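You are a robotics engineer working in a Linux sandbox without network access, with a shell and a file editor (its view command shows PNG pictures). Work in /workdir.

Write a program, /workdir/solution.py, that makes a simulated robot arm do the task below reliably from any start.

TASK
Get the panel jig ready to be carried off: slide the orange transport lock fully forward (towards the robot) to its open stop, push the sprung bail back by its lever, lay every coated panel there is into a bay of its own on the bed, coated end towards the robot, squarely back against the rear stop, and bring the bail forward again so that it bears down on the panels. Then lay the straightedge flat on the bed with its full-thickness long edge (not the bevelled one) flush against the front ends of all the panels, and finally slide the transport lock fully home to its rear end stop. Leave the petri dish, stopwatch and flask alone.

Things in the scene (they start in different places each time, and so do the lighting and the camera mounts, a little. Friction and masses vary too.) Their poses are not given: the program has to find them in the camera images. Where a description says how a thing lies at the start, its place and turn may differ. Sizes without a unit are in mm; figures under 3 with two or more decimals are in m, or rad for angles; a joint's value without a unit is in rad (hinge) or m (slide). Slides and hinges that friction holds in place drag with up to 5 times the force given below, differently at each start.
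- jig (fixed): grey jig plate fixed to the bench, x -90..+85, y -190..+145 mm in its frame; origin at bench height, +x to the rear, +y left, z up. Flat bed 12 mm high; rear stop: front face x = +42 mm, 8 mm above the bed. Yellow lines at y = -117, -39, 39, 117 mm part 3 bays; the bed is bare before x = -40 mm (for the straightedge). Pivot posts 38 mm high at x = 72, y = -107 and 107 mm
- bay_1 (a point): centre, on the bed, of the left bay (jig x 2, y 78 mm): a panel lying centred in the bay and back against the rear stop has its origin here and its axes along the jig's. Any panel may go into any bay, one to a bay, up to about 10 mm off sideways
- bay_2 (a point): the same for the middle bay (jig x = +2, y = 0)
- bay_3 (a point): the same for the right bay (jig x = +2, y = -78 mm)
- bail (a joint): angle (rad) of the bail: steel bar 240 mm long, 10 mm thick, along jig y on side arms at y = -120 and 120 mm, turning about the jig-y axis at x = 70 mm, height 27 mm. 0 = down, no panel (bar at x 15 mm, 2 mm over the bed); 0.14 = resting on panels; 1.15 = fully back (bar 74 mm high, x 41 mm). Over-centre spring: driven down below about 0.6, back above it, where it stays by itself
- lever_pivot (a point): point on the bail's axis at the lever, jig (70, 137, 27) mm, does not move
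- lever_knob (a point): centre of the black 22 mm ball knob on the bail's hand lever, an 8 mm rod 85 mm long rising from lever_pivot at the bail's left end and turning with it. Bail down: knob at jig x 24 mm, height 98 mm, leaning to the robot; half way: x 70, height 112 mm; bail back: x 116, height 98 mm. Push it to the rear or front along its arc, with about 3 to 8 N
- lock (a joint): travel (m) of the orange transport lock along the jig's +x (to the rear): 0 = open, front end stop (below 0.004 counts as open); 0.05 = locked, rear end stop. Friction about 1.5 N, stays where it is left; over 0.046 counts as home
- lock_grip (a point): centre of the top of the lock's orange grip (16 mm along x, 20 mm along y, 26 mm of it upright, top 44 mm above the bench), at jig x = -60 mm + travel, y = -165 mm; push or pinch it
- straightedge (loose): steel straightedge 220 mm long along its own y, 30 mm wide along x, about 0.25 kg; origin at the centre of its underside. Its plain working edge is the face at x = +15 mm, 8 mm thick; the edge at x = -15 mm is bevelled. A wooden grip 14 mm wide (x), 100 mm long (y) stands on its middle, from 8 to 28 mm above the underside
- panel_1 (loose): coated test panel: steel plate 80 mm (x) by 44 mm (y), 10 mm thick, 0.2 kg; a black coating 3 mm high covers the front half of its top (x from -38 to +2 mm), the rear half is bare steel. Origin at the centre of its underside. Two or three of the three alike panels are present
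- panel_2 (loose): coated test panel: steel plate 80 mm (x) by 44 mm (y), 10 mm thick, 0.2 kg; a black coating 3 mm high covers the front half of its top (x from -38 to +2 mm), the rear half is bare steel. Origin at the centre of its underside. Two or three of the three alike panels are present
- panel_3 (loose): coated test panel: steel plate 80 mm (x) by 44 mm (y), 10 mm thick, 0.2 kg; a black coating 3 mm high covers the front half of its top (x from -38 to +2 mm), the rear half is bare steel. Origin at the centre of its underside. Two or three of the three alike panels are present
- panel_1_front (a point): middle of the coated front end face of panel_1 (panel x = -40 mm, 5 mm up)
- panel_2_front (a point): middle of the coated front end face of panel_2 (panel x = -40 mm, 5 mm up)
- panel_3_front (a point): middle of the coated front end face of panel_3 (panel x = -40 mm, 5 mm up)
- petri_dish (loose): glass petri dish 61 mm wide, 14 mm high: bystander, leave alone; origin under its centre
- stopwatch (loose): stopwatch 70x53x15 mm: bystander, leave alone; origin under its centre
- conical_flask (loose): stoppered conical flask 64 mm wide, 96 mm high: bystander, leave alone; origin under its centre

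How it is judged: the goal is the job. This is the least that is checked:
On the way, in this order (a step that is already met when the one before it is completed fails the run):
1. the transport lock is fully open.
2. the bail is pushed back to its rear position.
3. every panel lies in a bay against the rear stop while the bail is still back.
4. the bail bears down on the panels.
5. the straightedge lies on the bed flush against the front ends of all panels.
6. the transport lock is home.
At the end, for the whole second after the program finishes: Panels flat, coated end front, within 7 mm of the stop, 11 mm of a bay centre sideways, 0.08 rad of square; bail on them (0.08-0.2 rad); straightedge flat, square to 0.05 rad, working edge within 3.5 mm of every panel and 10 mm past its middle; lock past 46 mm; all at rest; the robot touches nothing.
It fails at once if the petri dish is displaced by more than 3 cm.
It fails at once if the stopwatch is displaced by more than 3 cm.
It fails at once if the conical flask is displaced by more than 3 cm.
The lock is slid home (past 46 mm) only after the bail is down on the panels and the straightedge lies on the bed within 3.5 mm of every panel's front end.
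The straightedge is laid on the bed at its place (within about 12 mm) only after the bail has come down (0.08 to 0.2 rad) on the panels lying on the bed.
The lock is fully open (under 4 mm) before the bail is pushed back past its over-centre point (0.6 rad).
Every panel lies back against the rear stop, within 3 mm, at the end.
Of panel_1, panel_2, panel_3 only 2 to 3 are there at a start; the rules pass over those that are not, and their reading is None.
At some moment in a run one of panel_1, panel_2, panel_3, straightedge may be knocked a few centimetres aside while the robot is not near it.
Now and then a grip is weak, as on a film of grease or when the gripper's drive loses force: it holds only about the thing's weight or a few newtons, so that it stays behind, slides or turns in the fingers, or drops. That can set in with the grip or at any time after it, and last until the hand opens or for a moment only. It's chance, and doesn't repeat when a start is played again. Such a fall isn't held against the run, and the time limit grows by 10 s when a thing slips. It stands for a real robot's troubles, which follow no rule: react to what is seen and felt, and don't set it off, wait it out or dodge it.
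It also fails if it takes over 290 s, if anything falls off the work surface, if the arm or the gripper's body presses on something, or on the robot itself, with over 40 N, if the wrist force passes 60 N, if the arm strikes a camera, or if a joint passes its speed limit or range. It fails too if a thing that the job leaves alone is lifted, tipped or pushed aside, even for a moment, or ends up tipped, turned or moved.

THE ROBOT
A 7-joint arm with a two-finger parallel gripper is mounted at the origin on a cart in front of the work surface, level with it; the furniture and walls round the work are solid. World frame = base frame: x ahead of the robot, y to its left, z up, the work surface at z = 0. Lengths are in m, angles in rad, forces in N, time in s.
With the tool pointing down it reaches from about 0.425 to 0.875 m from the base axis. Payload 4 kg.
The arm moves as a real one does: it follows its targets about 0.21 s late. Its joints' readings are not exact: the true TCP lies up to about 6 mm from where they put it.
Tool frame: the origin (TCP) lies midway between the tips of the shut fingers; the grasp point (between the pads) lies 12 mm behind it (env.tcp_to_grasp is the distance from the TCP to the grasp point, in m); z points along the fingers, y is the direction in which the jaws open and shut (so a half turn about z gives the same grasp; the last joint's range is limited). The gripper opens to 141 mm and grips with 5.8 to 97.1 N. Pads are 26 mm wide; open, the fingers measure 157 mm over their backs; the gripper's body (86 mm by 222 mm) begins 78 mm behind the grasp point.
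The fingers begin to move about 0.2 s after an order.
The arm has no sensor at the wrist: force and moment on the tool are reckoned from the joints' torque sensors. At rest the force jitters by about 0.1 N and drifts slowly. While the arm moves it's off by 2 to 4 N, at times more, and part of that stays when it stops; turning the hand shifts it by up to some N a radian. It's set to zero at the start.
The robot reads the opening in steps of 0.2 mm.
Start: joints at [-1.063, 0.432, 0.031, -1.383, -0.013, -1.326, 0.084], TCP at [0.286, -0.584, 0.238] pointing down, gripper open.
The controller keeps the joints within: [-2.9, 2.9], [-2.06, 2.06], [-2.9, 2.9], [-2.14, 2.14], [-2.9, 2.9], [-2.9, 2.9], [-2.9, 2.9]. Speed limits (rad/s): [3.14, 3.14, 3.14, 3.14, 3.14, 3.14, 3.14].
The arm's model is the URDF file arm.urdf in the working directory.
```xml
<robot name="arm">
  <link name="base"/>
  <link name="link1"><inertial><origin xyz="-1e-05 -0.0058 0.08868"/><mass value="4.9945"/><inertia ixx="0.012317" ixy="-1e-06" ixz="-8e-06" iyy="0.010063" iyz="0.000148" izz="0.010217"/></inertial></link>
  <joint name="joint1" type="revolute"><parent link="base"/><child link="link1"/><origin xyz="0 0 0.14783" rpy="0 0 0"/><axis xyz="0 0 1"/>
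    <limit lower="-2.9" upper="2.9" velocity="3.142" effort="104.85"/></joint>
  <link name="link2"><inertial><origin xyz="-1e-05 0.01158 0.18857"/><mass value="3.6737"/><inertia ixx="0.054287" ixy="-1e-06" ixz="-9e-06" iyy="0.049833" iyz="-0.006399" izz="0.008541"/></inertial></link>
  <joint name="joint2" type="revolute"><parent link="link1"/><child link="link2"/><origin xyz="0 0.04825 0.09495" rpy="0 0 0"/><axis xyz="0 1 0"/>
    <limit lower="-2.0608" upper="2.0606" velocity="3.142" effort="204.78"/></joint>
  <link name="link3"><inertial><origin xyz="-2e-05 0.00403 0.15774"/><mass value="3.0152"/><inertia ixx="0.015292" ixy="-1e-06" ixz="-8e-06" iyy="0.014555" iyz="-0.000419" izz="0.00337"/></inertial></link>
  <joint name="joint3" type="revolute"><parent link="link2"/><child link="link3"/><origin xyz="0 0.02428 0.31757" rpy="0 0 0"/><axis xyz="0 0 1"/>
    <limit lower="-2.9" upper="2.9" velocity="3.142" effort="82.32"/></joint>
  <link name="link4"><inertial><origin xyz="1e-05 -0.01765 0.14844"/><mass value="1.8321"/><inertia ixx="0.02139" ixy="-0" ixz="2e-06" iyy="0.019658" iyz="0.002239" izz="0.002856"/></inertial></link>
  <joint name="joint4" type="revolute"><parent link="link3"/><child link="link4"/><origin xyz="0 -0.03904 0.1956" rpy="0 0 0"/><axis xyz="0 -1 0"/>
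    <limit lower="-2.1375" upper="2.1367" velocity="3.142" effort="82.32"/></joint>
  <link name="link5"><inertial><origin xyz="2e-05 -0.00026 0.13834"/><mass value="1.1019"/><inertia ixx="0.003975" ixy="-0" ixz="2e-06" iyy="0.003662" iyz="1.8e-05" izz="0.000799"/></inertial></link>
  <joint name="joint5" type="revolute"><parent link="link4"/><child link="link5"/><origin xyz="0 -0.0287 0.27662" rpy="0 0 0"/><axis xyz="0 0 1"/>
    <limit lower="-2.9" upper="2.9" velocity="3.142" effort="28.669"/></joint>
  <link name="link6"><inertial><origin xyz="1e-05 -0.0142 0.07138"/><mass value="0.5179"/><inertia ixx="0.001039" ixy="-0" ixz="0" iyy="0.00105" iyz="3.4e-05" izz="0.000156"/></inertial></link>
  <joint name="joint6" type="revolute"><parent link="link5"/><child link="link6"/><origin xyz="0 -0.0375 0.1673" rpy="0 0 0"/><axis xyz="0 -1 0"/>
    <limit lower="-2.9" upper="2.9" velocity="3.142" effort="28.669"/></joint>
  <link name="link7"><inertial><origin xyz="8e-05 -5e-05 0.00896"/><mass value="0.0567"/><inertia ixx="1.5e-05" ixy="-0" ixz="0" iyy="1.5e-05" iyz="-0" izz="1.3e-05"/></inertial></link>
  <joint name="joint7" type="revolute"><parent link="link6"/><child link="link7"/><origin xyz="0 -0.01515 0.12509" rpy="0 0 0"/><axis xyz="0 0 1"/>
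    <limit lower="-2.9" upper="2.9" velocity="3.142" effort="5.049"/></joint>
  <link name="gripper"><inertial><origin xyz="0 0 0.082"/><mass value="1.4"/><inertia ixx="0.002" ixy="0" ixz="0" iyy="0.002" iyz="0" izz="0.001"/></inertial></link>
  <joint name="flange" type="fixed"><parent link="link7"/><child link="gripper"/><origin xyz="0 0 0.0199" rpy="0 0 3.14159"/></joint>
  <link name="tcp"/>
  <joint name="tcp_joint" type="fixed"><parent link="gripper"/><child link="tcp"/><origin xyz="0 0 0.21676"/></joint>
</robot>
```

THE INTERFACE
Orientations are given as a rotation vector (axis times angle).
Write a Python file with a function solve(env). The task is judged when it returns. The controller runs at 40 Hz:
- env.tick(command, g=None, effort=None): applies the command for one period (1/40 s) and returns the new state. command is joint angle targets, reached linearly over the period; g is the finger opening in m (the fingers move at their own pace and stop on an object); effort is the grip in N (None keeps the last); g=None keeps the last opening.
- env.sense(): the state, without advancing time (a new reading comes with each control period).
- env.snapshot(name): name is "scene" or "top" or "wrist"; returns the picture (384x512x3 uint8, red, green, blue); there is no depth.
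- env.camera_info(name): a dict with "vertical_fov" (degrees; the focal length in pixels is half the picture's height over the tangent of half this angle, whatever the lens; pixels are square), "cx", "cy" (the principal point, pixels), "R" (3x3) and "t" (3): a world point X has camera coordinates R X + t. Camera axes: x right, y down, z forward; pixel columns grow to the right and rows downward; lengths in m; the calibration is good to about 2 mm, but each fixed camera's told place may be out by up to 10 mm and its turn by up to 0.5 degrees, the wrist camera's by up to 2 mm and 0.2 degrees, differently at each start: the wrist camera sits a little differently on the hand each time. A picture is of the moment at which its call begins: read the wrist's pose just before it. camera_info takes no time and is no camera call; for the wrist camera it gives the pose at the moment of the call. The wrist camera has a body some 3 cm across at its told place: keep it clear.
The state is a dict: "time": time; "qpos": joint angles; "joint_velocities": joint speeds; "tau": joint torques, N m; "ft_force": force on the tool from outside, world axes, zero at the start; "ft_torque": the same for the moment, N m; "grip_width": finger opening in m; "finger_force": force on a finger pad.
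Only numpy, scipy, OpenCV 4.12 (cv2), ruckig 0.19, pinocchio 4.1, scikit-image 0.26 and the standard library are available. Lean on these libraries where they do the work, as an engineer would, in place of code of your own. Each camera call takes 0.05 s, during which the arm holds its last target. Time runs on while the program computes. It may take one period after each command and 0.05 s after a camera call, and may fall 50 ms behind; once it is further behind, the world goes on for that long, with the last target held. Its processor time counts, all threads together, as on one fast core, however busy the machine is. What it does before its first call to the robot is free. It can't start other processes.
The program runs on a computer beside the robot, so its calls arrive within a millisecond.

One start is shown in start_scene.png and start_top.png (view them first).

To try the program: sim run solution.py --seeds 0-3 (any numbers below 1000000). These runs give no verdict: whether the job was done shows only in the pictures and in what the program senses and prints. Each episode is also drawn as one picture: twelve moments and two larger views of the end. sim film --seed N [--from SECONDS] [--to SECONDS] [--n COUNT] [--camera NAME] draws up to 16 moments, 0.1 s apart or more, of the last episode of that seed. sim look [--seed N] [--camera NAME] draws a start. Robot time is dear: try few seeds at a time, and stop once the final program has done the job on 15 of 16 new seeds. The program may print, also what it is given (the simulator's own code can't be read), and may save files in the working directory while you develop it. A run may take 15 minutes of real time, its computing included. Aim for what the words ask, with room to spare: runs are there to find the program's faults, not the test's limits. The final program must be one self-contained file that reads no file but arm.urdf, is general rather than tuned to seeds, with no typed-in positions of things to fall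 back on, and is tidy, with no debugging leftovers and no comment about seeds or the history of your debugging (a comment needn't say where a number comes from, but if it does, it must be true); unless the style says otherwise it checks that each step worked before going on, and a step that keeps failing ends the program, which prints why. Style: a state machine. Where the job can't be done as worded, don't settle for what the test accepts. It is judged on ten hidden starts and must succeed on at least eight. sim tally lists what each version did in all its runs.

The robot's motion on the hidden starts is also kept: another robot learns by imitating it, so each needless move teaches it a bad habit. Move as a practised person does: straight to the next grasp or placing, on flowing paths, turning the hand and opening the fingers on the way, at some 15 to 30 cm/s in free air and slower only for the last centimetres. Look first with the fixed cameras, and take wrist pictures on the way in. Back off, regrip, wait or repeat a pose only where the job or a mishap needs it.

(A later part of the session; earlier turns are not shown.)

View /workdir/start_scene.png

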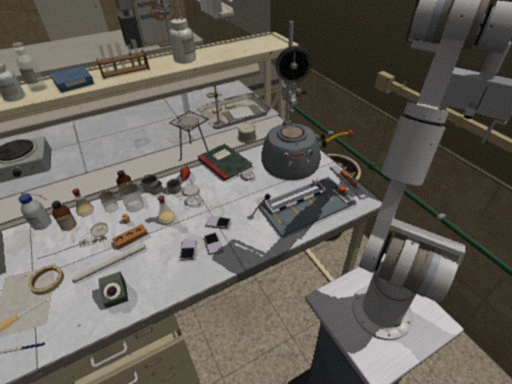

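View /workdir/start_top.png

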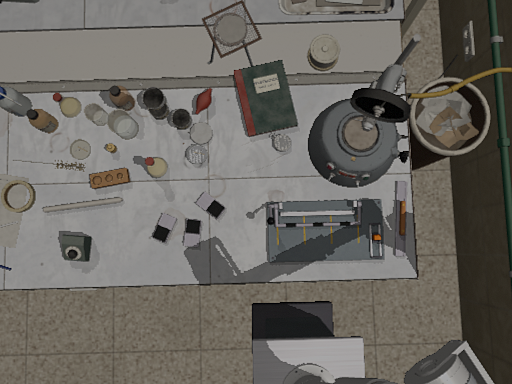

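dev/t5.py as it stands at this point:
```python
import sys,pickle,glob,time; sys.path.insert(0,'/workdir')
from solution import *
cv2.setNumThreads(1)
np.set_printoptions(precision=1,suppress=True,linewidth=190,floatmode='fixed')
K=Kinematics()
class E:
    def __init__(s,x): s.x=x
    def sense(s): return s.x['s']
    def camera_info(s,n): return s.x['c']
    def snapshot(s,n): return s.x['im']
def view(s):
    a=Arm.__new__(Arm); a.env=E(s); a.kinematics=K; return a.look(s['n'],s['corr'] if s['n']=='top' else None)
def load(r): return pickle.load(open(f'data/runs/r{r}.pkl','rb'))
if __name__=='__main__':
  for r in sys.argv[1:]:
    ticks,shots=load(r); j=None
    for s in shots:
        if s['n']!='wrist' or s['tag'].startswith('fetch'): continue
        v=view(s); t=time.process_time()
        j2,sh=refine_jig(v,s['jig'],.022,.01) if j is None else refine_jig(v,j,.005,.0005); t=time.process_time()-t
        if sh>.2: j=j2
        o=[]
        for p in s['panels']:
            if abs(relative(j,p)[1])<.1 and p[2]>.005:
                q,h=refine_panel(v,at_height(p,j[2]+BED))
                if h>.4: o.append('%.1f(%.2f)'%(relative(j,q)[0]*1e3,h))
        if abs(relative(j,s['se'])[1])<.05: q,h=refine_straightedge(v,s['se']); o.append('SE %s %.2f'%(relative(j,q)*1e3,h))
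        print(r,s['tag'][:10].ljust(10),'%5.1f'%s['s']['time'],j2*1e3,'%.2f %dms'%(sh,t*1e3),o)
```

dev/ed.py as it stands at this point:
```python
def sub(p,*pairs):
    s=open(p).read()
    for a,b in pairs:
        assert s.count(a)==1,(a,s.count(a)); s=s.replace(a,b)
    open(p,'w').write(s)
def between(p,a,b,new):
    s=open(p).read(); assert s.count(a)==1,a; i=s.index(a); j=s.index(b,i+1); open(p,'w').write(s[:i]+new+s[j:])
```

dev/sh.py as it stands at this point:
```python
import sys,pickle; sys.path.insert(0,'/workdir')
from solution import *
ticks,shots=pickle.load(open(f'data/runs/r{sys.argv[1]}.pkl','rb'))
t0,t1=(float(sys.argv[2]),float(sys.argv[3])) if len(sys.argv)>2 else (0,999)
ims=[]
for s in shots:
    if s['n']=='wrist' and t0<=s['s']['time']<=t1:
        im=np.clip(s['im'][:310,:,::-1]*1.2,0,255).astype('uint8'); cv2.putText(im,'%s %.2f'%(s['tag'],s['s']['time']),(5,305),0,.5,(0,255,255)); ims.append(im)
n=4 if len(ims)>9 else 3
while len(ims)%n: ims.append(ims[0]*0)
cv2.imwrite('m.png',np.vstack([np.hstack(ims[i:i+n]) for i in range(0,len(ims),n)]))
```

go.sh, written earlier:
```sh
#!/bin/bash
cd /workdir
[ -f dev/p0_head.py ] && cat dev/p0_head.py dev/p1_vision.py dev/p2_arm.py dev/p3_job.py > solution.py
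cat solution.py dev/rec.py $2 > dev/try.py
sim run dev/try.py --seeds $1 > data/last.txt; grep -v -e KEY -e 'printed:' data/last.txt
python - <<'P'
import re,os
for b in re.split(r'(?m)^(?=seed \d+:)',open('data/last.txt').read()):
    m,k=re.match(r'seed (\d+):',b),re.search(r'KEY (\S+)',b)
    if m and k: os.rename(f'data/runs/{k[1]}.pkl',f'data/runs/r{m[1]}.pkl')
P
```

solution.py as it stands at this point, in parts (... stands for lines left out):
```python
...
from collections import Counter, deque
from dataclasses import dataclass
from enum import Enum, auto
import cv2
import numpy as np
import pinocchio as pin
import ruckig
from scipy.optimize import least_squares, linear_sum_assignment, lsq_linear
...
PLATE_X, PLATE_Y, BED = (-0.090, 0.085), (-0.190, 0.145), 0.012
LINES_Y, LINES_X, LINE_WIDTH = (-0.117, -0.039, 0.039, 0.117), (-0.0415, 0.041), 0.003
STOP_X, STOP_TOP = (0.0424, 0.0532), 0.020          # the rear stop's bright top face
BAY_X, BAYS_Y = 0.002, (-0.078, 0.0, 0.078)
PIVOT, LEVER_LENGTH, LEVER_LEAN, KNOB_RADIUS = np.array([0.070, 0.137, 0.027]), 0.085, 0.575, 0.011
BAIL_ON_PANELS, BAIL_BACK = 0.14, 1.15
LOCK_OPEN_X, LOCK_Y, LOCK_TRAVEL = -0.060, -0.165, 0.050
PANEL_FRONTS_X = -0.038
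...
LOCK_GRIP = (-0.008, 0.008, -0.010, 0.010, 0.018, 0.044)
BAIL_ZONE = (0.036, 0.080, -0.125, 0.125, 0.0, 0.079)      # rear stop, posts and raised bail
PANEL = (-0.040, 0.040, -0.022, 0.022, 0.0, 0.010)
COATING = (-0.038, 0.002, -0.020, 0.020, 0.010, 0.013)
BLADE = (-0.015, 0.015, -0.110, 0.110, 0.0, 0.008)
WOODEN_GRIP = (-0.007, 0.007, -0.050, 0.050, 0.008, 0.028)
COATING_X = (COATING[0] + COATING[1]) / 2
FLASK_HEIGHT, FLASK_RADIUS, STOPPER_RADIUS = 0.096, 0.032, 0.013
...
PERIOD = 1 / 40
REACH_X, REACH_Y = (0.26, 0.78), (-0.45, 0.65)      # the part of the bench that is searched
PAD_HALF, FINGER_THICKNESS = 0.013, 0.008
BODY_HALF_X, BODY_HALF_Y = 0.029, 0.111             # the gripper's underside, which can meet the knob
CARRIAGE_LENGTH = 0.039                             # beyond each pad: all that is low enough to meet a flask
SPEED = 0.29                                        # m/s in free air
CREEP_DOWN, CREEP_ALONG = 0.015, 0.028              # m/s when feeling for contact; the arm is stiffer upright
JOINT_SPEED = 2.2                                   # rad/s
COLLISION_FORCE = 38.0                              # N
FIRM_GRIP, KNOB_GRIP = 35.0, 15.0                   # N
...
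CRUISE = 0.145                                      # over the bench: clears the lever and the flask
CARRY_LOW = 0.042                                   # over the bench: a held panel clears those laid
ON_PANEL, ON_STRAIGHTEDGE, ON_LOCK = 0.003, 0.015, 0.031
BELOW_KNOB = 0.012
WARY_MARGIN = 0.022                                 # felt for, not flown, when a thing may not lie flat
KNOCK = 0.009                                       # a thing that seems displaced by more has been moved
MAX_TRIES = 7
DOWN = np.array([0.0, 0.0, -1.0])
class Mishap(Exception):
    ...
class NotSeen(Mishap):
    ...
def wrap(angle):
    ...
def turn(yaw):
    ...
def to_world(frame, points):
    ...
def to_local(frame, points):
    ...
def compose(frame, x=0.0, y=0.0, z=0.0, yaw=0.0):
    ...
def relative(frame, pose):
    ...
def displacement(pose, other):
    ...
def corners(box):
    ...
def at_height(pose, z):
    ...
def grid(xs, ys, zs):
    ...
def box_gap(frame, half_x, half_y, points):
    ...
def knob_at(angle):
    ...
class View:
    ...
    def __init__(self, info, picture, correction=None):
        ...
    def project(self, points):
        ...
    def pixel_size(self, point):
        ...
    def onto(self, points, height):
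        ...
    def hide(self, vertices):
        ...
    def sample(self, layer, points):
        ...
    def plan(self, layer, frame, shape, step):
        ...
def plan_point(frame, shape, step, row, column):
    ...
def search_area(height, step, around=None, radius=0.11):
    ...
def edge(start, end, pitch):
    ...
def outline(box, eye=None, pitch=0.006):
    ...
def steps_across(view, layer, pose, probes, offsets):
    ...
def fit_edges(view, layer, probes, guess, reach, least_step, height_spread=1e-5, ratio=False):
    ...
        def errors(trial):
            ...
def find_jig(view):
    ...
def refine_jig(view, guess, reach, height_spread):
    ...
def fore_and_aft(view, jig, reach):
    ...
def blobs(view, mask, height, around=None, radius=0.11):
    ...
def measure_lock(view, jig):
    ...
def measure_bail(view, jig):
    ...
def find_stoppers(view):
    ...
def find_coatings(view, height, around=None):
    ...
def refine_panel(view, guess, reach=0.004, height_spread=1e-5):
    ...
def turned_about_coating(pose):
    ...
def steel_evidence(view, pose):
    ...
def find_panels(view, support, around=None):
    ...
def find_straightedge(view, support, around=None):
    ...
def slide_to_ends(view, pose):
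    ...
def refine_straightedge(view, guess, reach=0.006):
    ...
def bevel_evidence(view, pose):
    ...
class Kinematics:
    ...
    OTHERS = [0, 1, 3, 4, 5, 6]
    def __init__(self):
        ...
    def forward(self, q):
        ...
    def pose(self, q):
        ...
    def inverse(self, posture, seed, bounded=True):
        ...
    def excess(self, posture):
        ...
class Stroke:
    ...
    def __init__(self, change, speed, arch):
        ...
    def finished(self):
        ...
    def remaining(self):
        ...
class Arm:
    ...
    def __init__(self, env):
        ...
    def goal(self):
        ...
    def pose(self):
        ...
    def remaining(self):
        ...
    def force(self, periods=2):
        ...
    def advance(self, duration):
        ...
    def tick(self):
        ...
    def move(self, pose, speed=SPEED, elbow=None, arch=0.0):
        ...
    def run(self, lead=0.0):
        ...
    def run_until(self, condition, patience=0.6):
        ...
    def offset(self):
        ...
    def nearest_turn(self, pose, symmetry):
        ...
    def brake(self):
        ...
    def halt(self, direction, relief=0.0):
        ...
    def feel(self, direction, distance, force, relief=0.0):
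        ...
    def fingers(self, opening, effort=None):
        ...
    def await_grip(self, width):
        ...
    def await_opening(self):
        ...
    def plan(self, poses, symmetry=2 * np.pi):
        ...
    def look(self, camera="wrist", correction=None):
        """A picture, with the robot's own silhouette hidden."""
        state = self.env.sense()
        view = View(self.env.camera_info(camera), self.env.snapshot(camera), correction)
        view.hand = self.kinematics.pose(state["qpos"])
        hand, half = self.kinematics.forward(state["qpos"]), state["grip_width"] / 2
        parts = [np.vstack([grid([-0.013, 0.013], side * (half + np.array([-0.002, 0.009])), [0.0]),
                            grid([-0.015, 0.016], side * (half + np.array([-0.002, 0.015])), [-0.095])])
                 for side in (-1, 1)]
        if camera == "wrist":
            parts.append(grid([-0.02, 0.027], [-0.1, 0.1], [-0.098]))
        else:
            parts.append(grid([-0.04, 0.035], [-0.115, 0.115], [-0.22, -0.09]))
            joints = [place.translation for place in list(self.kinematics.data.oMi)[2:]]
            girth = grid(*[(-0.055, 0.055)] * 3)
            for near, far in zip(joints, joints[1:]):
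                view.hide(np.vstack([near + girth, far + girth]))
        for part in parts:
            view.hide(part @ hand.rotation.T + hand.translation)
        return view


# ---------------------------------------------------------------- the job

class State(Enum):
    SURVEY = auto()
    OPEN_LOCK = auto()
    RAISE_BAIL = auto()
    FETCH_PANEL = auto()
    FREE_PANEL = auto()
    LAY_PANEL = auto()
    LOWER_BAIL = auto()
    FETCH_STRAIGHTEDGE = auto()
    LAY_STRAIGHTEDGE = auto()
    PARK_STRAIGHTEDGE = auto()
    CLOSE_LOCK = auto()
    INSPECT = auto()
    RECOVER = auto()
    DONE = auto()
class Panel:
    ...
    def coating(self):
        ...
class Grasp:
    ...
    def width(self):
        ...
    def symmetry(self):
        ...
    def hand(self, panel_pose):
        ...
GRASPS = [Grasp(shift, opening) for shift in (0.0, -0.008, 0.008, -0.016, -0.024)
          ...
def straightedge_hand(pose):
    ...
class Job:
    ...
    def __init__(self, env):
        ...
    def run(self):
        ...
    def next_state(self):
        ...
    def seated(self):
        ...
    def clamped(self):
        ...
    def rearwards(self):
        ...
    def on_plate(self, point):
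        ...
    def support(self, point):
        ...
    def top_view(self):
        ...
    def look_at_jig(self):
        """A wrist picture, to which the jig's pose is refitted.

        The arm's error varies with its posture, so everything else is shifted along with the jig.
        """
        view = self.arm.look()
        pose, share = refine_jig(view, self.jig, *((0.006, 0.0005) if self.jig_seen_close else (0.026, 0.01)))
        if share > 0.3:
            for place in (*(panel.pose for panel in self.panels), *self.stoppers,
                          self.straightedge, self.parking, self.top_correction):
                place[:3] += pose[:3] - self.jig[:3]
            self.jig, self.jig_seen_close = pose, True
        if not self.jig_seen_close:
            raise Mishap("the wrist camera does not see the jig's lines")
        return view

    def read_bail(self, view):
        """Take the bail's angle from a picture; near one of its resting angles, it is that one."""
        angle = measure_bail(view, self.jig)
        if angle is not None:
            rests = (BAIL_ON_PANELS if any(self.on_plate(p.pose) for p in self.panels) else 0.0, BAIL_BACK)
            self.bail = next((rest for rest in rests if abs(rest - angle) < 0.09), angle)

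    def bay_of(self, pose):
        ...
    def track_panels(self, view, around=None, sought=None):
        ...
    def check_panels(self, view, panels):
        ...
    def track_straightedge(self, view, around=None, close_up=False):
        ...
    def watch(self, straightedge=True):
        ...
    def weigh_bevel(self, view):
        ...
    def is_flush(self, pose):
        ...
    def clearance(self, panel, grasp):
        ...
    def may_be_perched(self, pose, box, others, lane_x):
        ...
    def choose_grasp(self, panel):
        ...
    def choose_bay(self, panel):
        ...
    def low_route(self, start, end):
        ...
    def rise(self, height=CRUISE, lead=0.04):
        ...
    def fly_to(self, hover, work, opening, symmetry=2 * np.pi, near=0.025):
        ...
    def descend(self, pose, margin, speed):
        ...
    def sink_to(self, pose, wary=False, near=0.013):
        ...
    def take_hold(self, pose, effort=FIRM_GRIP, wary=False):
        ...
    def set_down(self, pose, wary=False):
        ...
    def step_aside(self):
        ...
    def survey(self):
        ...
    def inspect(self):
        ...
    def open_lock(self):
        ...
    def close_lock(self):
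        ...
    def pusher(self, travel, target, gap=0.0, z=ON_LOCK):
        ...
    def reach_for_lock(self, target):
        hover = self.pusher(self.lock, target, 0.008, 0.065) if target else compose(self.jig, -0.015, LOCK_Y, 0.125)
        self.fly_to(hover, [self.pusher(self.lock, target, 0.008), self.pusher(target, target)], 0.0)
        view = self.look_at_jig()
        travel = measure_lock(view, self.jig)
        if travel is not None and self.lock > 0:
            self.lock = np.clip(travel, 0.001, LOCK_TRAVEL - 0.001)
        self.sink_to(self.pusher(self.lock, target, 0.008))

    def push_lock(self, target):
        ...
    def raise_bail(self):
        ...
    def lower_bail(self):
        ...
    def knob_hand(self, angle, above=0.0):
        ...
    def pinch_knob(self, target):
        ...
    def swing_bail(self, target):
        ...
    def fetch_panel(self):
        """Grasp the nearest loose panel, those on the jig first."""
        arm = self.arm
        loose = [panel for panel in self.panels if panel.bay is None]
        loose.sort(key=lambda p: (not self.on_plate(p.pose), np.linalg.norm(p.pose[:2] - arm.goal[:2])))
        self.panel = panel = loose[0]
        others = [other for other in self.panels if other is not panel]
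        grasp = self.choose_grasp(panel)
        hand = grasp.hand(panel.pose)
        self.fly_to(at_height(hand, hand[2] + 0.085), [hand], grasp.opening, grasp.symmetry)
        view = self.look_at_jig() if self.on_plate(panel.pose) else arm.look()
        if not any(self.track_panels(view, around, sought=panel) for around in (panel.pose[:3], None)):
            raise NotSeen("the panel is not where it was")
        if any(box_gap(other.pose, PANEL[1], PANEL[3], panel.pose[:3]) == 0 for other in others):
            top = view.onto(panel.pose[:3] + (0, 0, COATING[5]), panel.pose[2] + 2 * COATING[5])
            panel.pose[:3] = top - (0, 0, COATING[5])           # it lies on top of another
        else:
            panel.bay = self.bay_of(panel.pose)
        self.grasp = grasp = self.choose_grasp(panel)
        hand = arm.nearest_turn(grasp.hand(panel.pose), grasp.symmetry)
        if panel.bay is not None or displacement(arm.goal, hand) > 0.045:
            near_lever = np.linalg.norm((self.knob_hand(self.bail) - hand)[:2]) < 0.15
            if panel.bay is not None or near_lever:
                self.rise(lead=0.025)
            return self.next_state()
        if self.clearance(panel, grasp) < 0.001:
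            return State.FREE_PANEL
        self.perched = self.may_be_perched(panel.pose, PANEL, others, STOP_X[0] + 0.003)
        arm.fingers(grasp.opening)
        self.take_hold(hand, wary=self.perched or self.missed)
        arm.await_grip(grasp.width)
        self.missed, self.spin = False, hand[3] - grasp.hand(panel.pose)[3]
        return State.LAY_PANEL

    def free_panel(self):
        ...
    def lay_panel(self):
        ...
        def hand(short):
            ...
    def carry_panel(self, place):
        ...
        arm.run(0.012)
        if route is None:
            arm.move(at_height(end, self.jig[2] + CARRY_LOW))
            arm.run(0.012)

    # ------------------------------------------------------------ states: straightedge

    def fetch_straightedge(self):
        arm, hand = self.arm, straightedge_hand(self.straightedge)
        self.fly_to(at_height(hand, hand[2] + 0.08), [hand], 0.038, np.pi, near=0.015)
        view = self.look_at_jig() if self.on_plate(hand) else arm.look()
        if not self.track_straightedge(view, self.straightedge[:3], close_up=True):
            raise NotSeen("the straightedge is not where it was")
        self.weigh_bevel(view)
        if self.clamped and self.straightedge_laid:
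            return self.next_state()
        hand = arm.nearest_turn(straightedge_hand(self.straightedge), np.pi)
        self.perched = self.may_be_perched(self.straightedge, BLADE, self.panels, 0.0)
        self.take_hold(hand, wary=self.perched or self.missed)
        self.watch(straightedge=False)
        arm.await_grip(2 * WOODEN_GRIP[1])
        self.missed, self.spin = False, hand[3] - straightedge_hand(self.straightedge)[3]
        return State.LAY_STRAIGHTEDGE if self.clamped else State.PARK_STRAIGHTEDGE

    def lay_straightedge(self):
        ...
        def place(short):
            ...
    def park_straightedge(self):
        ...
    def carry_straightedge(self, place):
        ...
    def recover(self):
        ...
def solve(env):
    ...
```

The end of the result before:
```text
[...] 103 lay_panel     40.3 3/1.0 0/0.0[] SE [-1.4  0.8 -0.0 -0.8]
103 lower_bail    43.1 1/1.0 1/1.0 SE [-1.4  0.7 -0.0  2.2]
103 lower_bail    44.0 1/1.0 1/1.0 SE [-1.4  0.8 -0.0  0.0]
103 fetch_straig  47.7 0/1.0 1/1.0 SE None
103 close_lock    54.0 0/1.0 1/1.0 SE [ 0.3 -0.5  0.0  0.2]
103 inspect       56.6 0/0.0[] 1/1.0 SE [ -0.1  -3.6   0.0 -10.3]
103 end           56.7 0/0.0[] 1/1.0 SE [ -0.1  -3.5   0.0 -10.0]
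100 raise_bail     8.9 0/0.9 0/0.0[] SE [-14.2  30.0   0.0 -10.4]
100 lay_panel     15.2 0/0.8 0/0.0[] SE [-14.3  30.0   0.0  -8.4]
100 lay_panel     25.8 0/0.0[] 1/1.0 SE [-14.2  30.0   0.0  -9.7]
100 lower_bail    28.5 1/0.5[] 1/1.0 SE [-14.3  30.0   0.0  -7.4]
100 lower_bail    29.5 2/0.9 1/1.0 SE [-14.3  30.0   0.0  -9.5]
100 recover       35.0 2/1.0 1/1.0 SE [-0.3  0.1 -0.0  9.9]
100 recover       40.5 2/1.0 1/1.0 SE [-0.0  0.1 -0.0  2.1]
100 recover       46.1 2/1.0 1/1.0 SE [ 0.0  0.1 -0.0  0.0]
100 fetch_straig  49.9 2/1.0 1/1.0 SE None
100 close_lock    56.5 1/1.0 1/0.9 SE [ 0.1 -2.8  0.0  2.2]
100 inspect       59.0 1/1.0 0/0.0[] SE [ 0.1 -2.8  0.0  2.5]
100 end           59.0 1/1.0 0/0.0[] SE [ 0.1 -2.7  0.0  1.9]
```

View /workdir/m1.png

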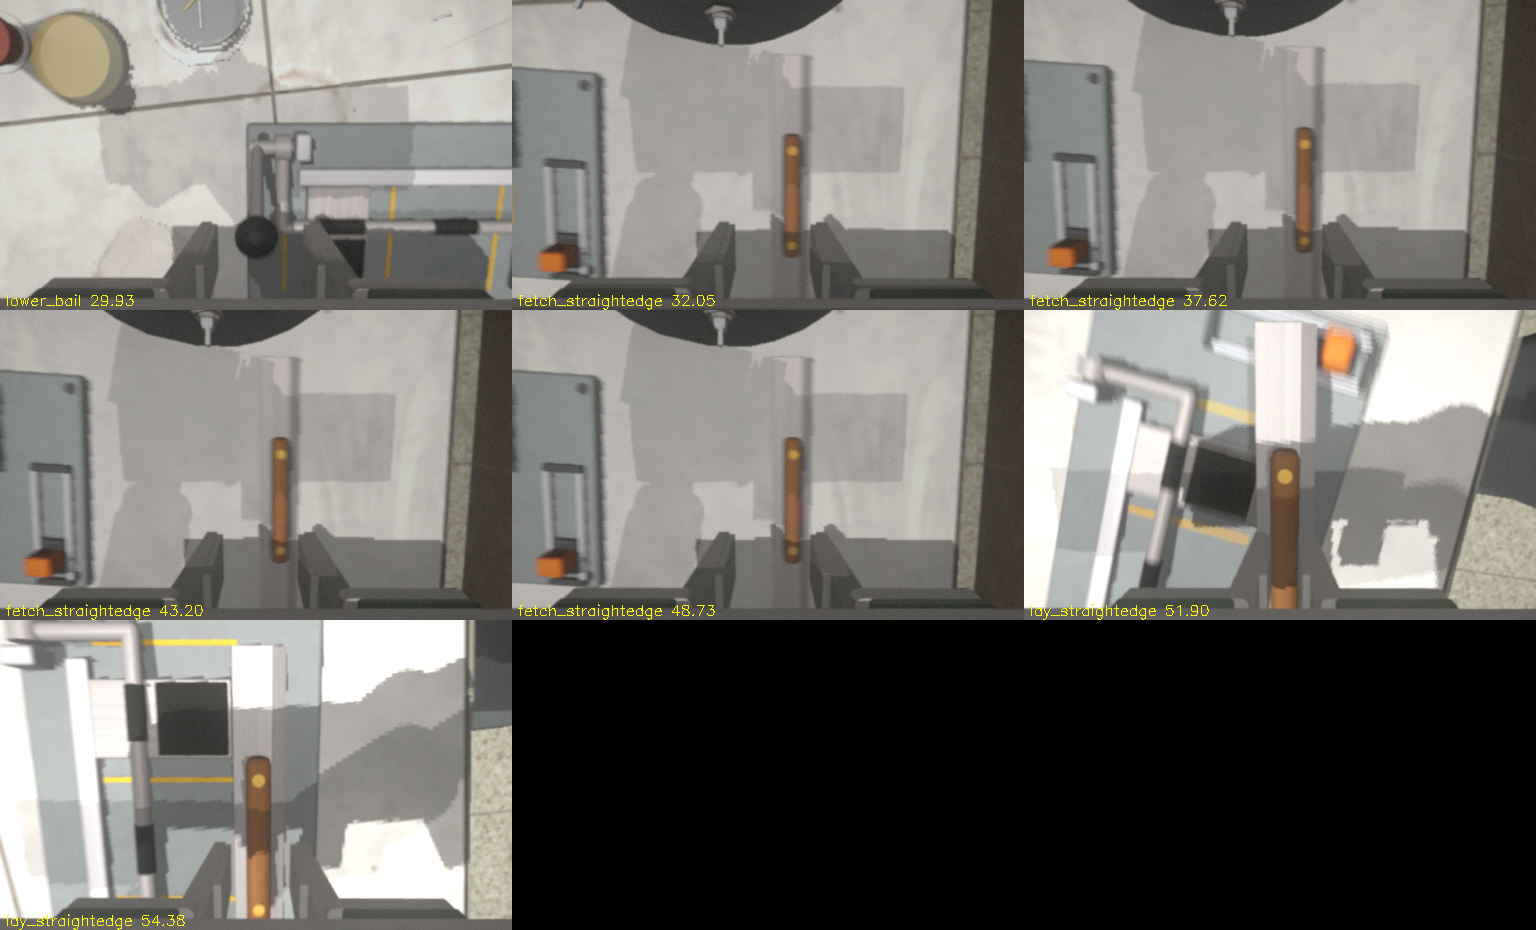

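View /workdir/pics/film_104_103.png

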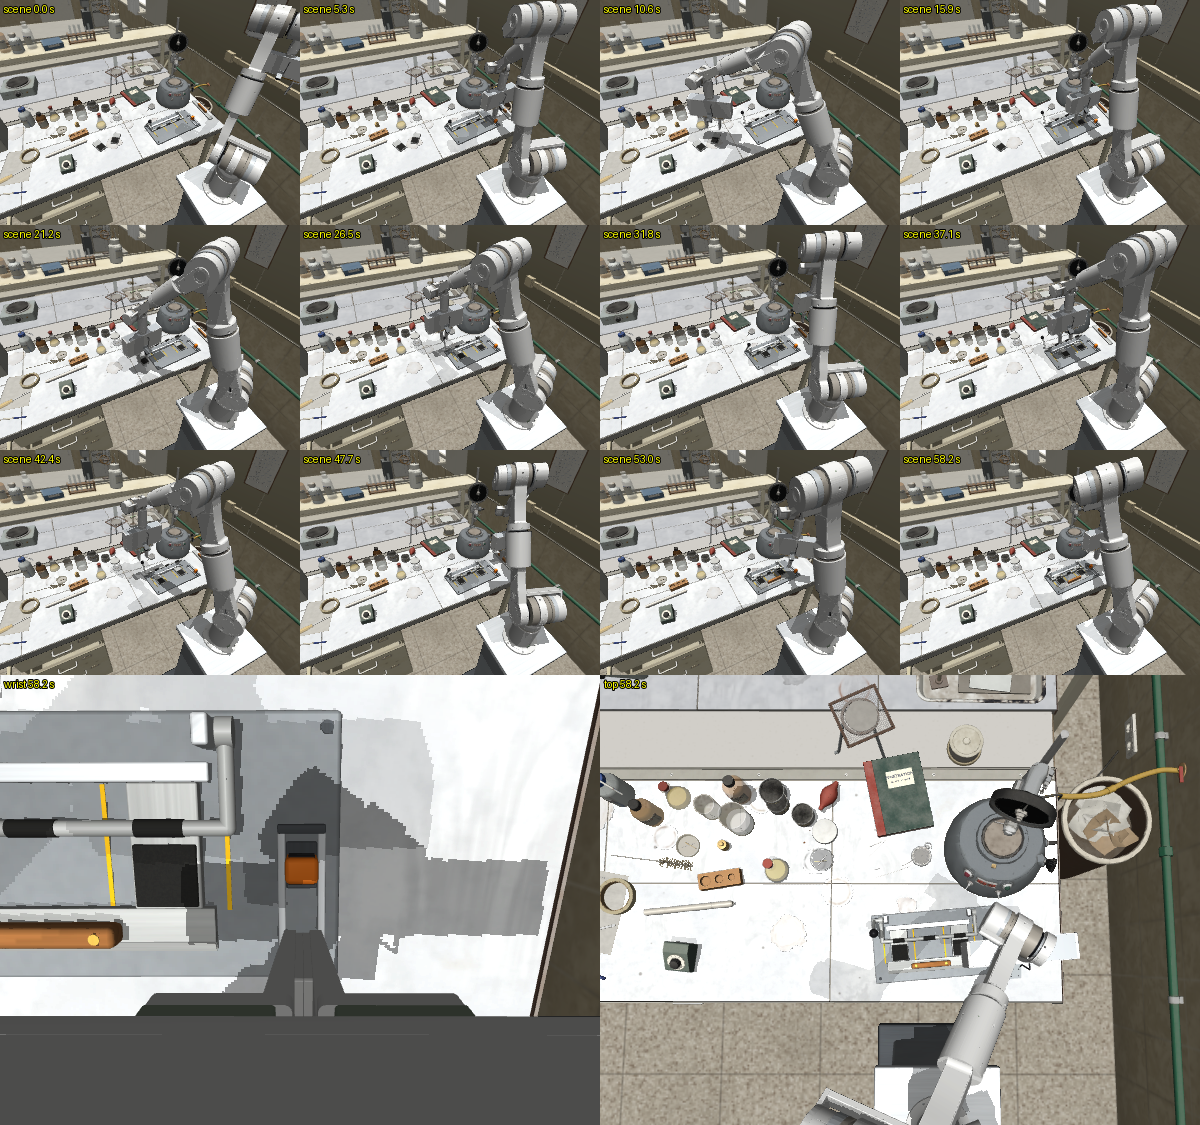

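```bash
cd /workdir && python dev/t10.py 100 101 103| cut -c1-130; cat > dev/t12.py <<'E'
from t5 import *
for r in sys.argv[1:]:
    ticks,shots=load(r)
    for s in shots:
        if s['n']!='wrist' or s['tag']!='fetch_straightedge': continue
        v=view(s); job=Job.__new__(Job); job.jig=s['jig']
        qd=np.array(s['s']['joint_velocities']); q=np.array(s['s']['qpos']); vel=(K.pose(q+qd*1e-3)-K.pose(q))*1e6
        o=[]
        for least in (.5,.3):
            wood = (v.orange > least) & (v.red > 0.4 * least) & (v.yellow > 0.3 * least)
            for patch,l,w in blobs(v,wood,job.support(s['se'])+.022,s['se'][:3],.16):
                if l>.05:
                    g=np.array([*patch[:2],job.support(patch),patch[3]]); p,sh=refine_straightedge(v,slide_to_ends(v,g))
                    p[3]=s['se'][3]+wrap(2*(p[3]-s['se'][3]))/2
                    o.append('%.0fx%.0f %.2f %s'%(l*1e3,w*1e3,sh,relative(s['se'],p)*1e3))
        print(r,'%.1f'%s['s']['time'],vel,o)
E
python dev/t12.py 100 101 102 103 35 27 20 14 11
```

```text
100 open_lock    2.8 [ -20.9 -187.1  180.8] d [-1.1 13.7 -2.5  0.3] 0.48 |     -     -   2.0   0.8   3.0   0.5
100 raise_bail   6.8 [ 18.5 114.1 138.6] d [1.8 0.0 0.0 0.0] 0.00 |     -     -   1.8   1.8     -   1.8
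100 raise_bail   9.3 [114.2 136.4  97.8] d [0.0 0.0 0.0 0.0] 0.00 |     -     -     -     -     -   4.3
100 lay_panel   13.6 [-11.6 -23.1  43.6] d [ 1.0 -0.0  0.0  0.0] 0.00 |     -     -   1.0   1.3     -   0.5
100 lay_panel   16.1 [  1.4 -78.8  57.5] d [ 0.5 -1.7  3.2  3.1] 0.80 |     -   0.3   0.8   0.8     -   0.3
100 lay_panel   20.8 [-29.1 129.9  43.4] d [1.0 0.0 0.0 0.0] 0.00 |     -     -     -   1.5     -   0.5
100 lay_panel   24.1 [-39.3  81.3  30.3] d [ 0.7  0.7 -0.8  2.2] 0.98 |   0.8     -     -   0.5     -     -
100 lay_panel   26.6 [ 0.0 76.2 57.6] d [-0.9 -0.7  1.4 -2.3] 0.80 |     -  -1.2  -0.7  -0.7     -  -1.2
100 lower_bail  27.5 [ 93.3 129.4 145.2] d [ 3.9  0.7 -0.3 15.1] 0.25 |     -     -     -   3.3     -   4.5
100 lower_bail  29.9 [ 31.4 134.4 101.1] d [ 0.5 -0.4 -0.3  0.9] 0.62 |     -  -1.0   0.5   0.5     -   0.5
100 lay_straig  51.9 [-60.2 -54.5  73.4] d [-0.8 -0.0  0.0  0.0] 0.00 |     -     -  -0.7  -0.7   0.8  -1.7
100 lay_straig  54.4 [-52.6  -2.0  61.7] d [ 1.7  2.1 -0.4 -0.6] 0.85 |   2.0   1.8   0.8   1.8   2.0   0.3
100 close_lock  55.9 [ -82.1 -144.8  103.1] d [-4.7 -1.6 -4.0 13.0] 0.78 |     -     -  -5.7  -4.5  -4.7     -
101 open_lock    2.8 [ -23.1 -187.6  180.5] d [-5.5 -2.3 -2.0 -9.6] 0.80 |  -5.5  -5.7  -5.2  -5.5  -4.7  -5.7
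101 raise_bail   6.7 [ 18.3 114.1 138.5] d [ 3.3 -1.2  1.4  3.2] 0.79 |   3.8   2.8   3.3   3.5     -   3.3
101 raise_bail   9.2 [115.2 134.5  97.9] d [0.0 0.0 0.0 0.0] 0.00 |     -     -     -     -     -   3.3
101 lay_panel   13.3 [-10.6 -26.4  43.7] d [-1.5  0.7 -0.6 -1.4] 0.56 |  -1.5  -1.5  -1.2  -1.5     -  -2.0
101 lay_panel   15.7 [  0.4 -80.7  58.1] d [-0.7 -0.0 -0.1  0.2] 0.80 |     -  -1.0  -0.2  -0.5     -  -1.0
101 lay_panel   20.2 [-18.7 112.5  43.0] d [ 2.0 -1.0  0.5  0.7] 0.45 |     -     -     -   2.5     -   1.8
101 lay_panel   22.7 [-0.1 76.2 56.6] d [-0.1  0.5  0.2 -0.3] 0.80 |     -  -0.5   0.3   0.0     -  -0.5
101 lower_bail  23.6 [ 93.3 128.4 145.6] d [ 1.2 -0.9  0.0  2.1] 0.17 |     -     -   1.3   1.3     -   2.5
101 lower_bail  26.1 [ 31.6 135.4 101.4] d [ 1.1 -0.2  0.5  1.4] 0.75 |     -   0.0   1.0   1.0     -   1.3
101 lay_straig  31.9 [-60.5 -56.0  73.6] d [-0.3  2.6 -0.4 -1.7] 0.65 |     -  -0.2  -0.7  -0.2   0.3  -1.7
101 lay_straig  34.4 [-53.7  -2.0  61.3] d [ 1.1 -0.2  0.2  1.7] 0.85 |   1.5   1.3   0.5   1.0   1.5  -0.5
101 close_lock  35.9 [ -82.0 -143.8  102.4] d [-3.0 -1.3 -0.3 -2.2] 0.74 |  -2.5  -3.2  -3.2  -3.2  -2.5     -
103 open_lock    2.5 [ -23.7 -183.8  182.7] d [ -8.4 -21.0  -2.2 -25.0] 0.80 |  -6.7  -7.2  -6.7  -6.7  -6.0  -7.0
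103 raise_bail   6.5 [ 19.5 113.5 138.2] d [ 2.0 -1.2  0.9  4.7] 0.78 |   2.0   1.3   1.5   2.0     -   2.0
103 raise_bail   9.1 [115.0 135.0  99.1] d [0.0 0.0 0.0 0.0] 0.00 |     -     -     -     -     -   3.0
103 lay_panel   13.6 [-11.8 -19.0  44.2] d [-1.5  0.8 -0.6 -1.2] 0.57 |  -1.2     -  -1.5  -1.0     -  -1.7
103 lay_panel   16.0 [ -0.9 -80.5  58.1] d [-0.1  0.1 -0.1 -0.8] 0.75 |     -  -0.2   0.0   0.3     -  -0.5
103 lay_panel   21.5 [-13.0 125.2  43.8] d [ 1.8 -1.2  0.2  1.7] 0.40 |     -     -   1.8   1.8     -   1.3
103 lay_panel   23.9 [-1.2 76.5 57.6] d [-0.6  0.3  0.4 -0.1] 0.75 |     -  -0.7  -0.5  -0.2     -  -1.0
103 lower_bail  24.8 [ 98.3 125.5 144.4] d [ 1.0 -1.3  0.0 12.7] 0.12 |     -     -   1.0   0.8     -   2.8
103 lower_bail  27.3 [ 31.3 135.5 102.3] d [ 1.0 -0.3  0.5  1.4] 0.75 |     -  -0.2   1.0   1.3     -   1.0
103 raise_bail  33.4 [ 32.6 113.9 148.7] d [ 0.8 -0.4  0.1  0.7] 0.56 |   1.0     -   0.5   0.8     -   1.0
103 raise_bail  35.9 [114.9 132.7  98.9] d [0.0 0.0 0.0 0.0] 0.00 |     -     -     -     -     -   2.8
103 lay_panel   38.7 [-2.0 47.4 32.7] d [-0.2  0.2 -0.1 -1.2] 0.62 |     -  -0.2   0.0   0.3     -  -0.5
103 lay_panel   41.2 [ 0.2 76.3 57.0] d [ 0.3 -0.1  0.1  0.6] 0.80 |     -   0.3   0.5   0.5     -   0.0
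103 lower_bail  42.0 [ 95.2 123.6 144.8] d [ 1.0 -1.4  0.1 19.2] 0.12 |     -     -   1.3   0.8     -   3.0
103 lower_bail  44.5 [ 30.5 134.4 102.1] d [ 1.0 -0.3  0.5  0.7] 0.75 |     -  -0.2   0.8   1.0     -   1.0
103 lay_straig  49.5 [-57.6 -50.7  73.5] d [-0.5  2.8  0.4 -3.5] 0.65 |     -     -  -1.0  -0.5   0.3  -2.0
103 lay_straig  52.1 [-54.1  -1.5  61.4] d [ 1.0 -0.1  0.3  2.4] 0.88 |   1.5   1.3   0.5   0.8   1.5  -0.5
103 close_lock  53.3 [ -85.6 -143.5  103.5] d [-2.1 -1.4 -0.8 -2.4] 0.71 |     -  -2.2  -2.2  -2.0  -1.5     -
100 32.0 [ -35.3 -155.9  -76.2   17.0] ['79x11 0.42 [ 3.0 -4.2 -0.0 45.5]', '99x14 0.35 [ 3.0 -4.2 -0.0 42.8]']
100 37.6 [ -29.6 -147.9  -71.3   -4.7] ['81x12 0.40 [ 2.8 -4.1 -0.0 41.6]', '99x13 0.43 [ 2.9 -4.1 -0.0 42.1]']
100 43.2 [ -26.3 -146.6  -70.4   -0.5] ['81x11 0.37 [ 2.8 -4.1 -0.0 40.8]', '99x13 0.35 [ 3.0 -4.1 -0.0 41.5]']
100 48.7 [ -28.2 -149.0  -70.3   -8.8] ['93x11 0.53 [ 4.6 -4.5 -0.0 -2.3]', '98x14 0.40 [ 2.9 -3.9 -0.0 38.2]']
101 28.5 [  -6.7 -126.1  -85.4   57.8] ['99x14 0.63 [-0.2 -5.1 -0.0 18.7]', '100x15 0.61 [-0.1 -5.1 -0.0 19.7]']
102 37.1 [ -39.3 -161.7  -75.9   13.7] ['100x14 0.72 [-2.6 -3.2 -0.0 16.2]', '100x15 0.74 [-2.6 -3.2 -0.0 15.3]']
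103 29.3 [ 31.8 -99.4 -96.7  15.0] ['71x10 0.48 [-3.2  2.3 -0.0 -7.4]', '100x14 0.65 [-2.5  2.2 -0.0 -1.1]']
103 46.5 [  23.0 -115.6  -91.6   -6.8] ['70x10 0.63 [-0.4 -0.1 -0.0 12.1]', '99x14 0.59 [-0.6  3.5 -0.0 15.3]']
35 35.1 [ -10.2 -132.7  -82.7   -1.4] ['100x14 0.59 [-1.2 -5.0 -0.0 20.6]', '102x14 0.61 [-1.2 -5.0 -0.0 20.6]']
27 37.0 [ -38.2 -164.3  -66.8    6.1] ['100x13 0.70 [-3.0 -4.3 -0.0 61.0]', '100x15 0.70 [-3.0 -4.3 -0.0 61.3]']
20 28.8 [ -28.0 -147.0  -81.2   -6.4] ['98x12 0.78 [ 3.0  3.8 -0.0 28.5]', '100x14 0.63 [ 3.2  4.1 -0.0 34.8]']
14 29.5 [ -17.4 -116.2  -73.4   33.0] ['77x11 0.72 [-2.2 -4.9 -0.0 16.2]', '100x13 0.74 [-2.3 -4.9 -0.0 14.8]']
14 39.0 [  16.9   84.8  -32.7 -864.3] ['100x14 0.60 [ 2.2  5.9 -0.0 -4.1]']
11 33.3 [  35.6 -101.7  -93.5    3.6] ['98x13 0.48 [-1.8  1.9 -0.0 18.1]', '100x15 0.50 [-1.8  2.4 -0.0 -0.9]']
11 35.8 [-17.8   5.7 121.0  -5.5] ['99x14 0.68 [ -0.4  -1.9  -0.0 -10.1]', '50x4 0.00 [ -45.8 -162.2    0.0    7.7]', '52x3 0.00 [ -52.0 -157.3    0.0   52.5]', '56x4 0.00 [ -76.6 -162.3    0.0   78.8]', '100x15 0.80 [-0.5 -1.9 -0.0 -6.9]']
11 43.2 [  4.5   8.3 196.2   3.7] ['50x3 0.35 [   43.4   -49.2    -0.0 -1555.1]', '50x4 0.30 [   41.5  -107.4    -0.0 -1541.9]', '98x14 0.55 [-0.9 -0.2 -0.0  1.0]', '51x4 0.35 [   43.5   -49.2    -0.0 -1555.0]', '51x4 0.28 [   42.5  -107.4    -0.0 -1539.0]', '98x15 0.52 [-0.7 -0.0 -0.0  1.5]']
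```

```bash
cd /workdir && python - <<'E'
import sys; sys.path.insert(0,'dev')
from ed import *
P='solution.py'
sub(P,
("""        if not self.jig_seen_close:
            raise Mishap("the wrist camera does not see the jig's lines")
        return view
""",'''        return view

    def spot(self, name, place, recognise):
        """A wrist picture in which a thing is recognised: taken on the move or, if too blurred, at rest."""
        for _ in range(2):
            view = self.look_at_jig() if self.on_plate(place) else self.arm.look()
            if recognise(view):
                return view
            self.arm.run_until(lambda: max(self.arm.offset()) < 0.004)
        raise NotSeen(f"the {name} is not where it was")
'''),
("""        view = self.look_at_jig()
        travel = measure_lock(view, self.jig)
        if travel is not None and self.lock > 0:""","""        travel = measure_lock(self.spot("jig", self.jig, lambda _: self.jig_seen_close), self.jig)
        if travel is not None and self.lock > 0:"""),
("""        view = self.look_at_jig() if self.on_plate(panel.pose) else arm.look()
        if not any(self.track_panels(view, around, sought=panel) for around in (panel.pose[:3], None)):
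            raise NotSeen("the panel is not where it was")
""","""        view = self.spot("panel", panel.pose, lambda view: self.track_panels(view, panel.pose[:3], panel)
                         or self.track_panels(view, None, panel))
"""),
("""        view = self.look_at_jig() if self.on_plate(hand) else arm.look()
        if not self.track_straightedge(view, self.straightedge[:3], close_up=True):
            raise NotSeen("the straightedge is not where it was")
        self.weigh_bevel(view)
""","""        self.weigh_bevel(self.spot("straightedge", hand,
                                   lambda view: self.track_straightedge(view, hand[:3], close_up=True)))
"""),
("""        travel = measure_lock(self.spot("jig", self.jig, lambda _: self.jig_seen_close), self.jig)
""","""        view = self.spot("jig", self.jig, lambda _: self.jig_seen_close)
        travel = measure_lock(view, self.jig)
"""),
)
E
python dev/sh.py 100 0 29; dev/go.sh 100,104-106
```

View /workdir/m.png

```text
seed 100: ran (41.14 s, 0.27 s of it while the program computed)
  peaks (forces smoothed over 0.04 s; joint_speed as a share of its limit): {'wrist_N': 20.88, 'joint_speed': 0.66}
    sur@0 opeloc@0 [-37.0 -165.6 31.7] raibai@5 fetpan@9 laypan@12 [-3.7 -77.9 16.2] [4.4 -76.6 16.2] fetpan@16 laypan@19 [-4.1 78.1 15.9] [6.2 78.5 16.0] lowbai@23 fetstr@27 bev-0.21 laystr@31 [-59.1 0.1 27.4] [-51.5 -0.9 27.5] cloloc@35 [-29.6 -164.8 30.8] ins@39
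    end 39.6 jig [ 0.498   0.1582 -0.003  -0.099 ] bail 0.14 elbow -0.75
    panels [[2.4, 79.2, 12.0, -27.6], [0.3, -74.6, 12.0, -17.0]] edge [-52.8  -2.9  12.   -8.7]
seed 104: ran (50.32 s, 0.67 s of it while the program computed)
  peaks (forces smoothed over 0.04 s; joint_speed as a share of its limit): {'wrist_N': 28.89, 'joint_speed': 0.71}
    37.9 s, LAY_STRAIGHTEDGE: the load slipped out of the fingers.
    sur@0 opeloc@0 [-37.4 -165.7 30.6] raibai@5 fetpan@9 laypan@12 [-2.6 -78.4 16.6] [2.2 -77.9 16.7] fetpan@16 laypan@19 [-3.2 0.2 15.0] [2.1 0.5 15.1] fetpan@23 laypan@27 [-4.0 78.0 16.2] [3.2 79.4 16.2] lowbai@31 fetstr@34 bev0.17 laystr@37 rec@38 fetstr@39 bev0.17 laystr@40 [-58.3 0.8 28.4] [-52.3 -1.4 28.8] cloloc@44 [-28.7 -164.9 30.2] ins@49
    end 48.8 jig [ 0.4639  0.0282 -0.001  -0.0239] bail 0.14 elbow -0.75
    panels [[1.7, 0.5, 12.0, -0.1], [1.9, -77.2, 12.0, 2.6], [1.3, 80.2, 12.0, 5.1]] edge [-52.7  -0.5  12.    1.5]
seed 105: ran (84.23 s, 0.8 s of it while the program computed)
  peaks (forces smoothed over 0.04 s; joint_speed as a share of its limit): {'wrist_N': 37.6, 'joint_speed': 0.71}
    32.1 s, LAY_STRAIGHTEDGE: the hand ran into something.
    37.3 s, LAY_STRAIGHTEDGE: the straightedge is not flush.
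    47.8 s, LAY_STRAIGHTEDGE: the straightedge is not flush.
    sur@0 opeloc@0 [-39.0 -165.3 30.5] raibai@6 fetpan@10 laypan@12 [-4.0 -77.4 16.6] [1.5 -77.3 16.6] fetpan@16 laypan@19 [-3.7 78.3 16.4] [2.0 79.3 16.4] lowbai@23 fetstr@27 bev-0.30 laystr@30 [-57.6 0.7 40.5] rec@32 [-57.4 0.2 39.0] fetstr@33 bev0.24 laystr@34 [-57.8 0.4 26.9] [NOTOUCH-46.2 -1.2 26.4] rec@37 fetstr@37 bev0.23 [NOTOUCH-50.8 3.2 27.2] laystr@41 [-67.0 -0.1 27.3] fetstr@44 bev0.23 laystr@45 [-58.4 0.3 27.5] [-50.4 -0.5 27.6] rec@48 fetstr@48 bev0.23 [NOTOUCH-47.0 1.0 27.1] parstr@51 [-65.1 -275.9 13.7] raibai@56 fetpan@60 laypan@62 [-4.0 78.2 15.2] [0.8 79.3 15.3] fetpan@65 lowbai@67 fetstr@71 bev0.23 laystr@74 [-58.9 0.3 27.1] [-53.2 -0.7 27.1] cloloc@78 [-30.6 -165.4 30.1] ins@82
    end 82.7 jig [ 0.501   0.1049 -0.0018 -0.0025] bail 0.14 elbow -0.45
    panels [[2.4, -80.2, 12.0, -7.1], [1.0, 78.1, 12.0, 8.5]] edge [-52.6   1.1  12.   11.7]
seed 106: ran (51.35 s, 0.62 s of it while the program computed)
  peaks (forces smoothed over 0.04 s; joint_speed as a share of its limit): {'wrist_N': 22.85, 'joint_speed': 0.7}
    19.9 s, LAY_PANEL: the load slipped out of the fingers.
    sur@0 opeloc@0 [-38.3 -164.6 31.5] raibai@6 fetpan@10 laypan@12 [-3.4 -77.9 15.8] [4.5 -78.1 15.6] fetpan@16 laypan@19 rec@20 fetpan@21 laypan@22 [-3.0 0.3 15.7] [1.3 0.5 15.7] fetpan@27 laypan@30 [-3.3 78.0 16.0] [1.2 79.2 16.0] lowbai@35 fetstr@38 bev-0.16 laystr@41 [-59.0 -0.1 27.8] [-52.7 -1.1 27.9] cloloc@45 [-29.9 -164.9 30.9] ins@50
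    end 49.9 jig [ 0.4751  0.0584 -0.0007  0.0039] bail 0.14 elbow -0.75
    panels [[1.9, -78.3, 12.0, -9.7], [2.0, 0.6, 12.0, -1.0], [2.0, 79.1, 12.0, -6.4]] edge [-53.6  -0.9  12.   15.7]
seed 100 drawn, picture: /workdir/pics/film_108_100.png
seed 104 drawn, picture: /workdir/pics/film_108_104.png
seed 105 drawn, picture: /workdir/pics/film_108_105.png
seed 106 drawn, picture: /workdir/pics/film_108_106.png
4 run
```

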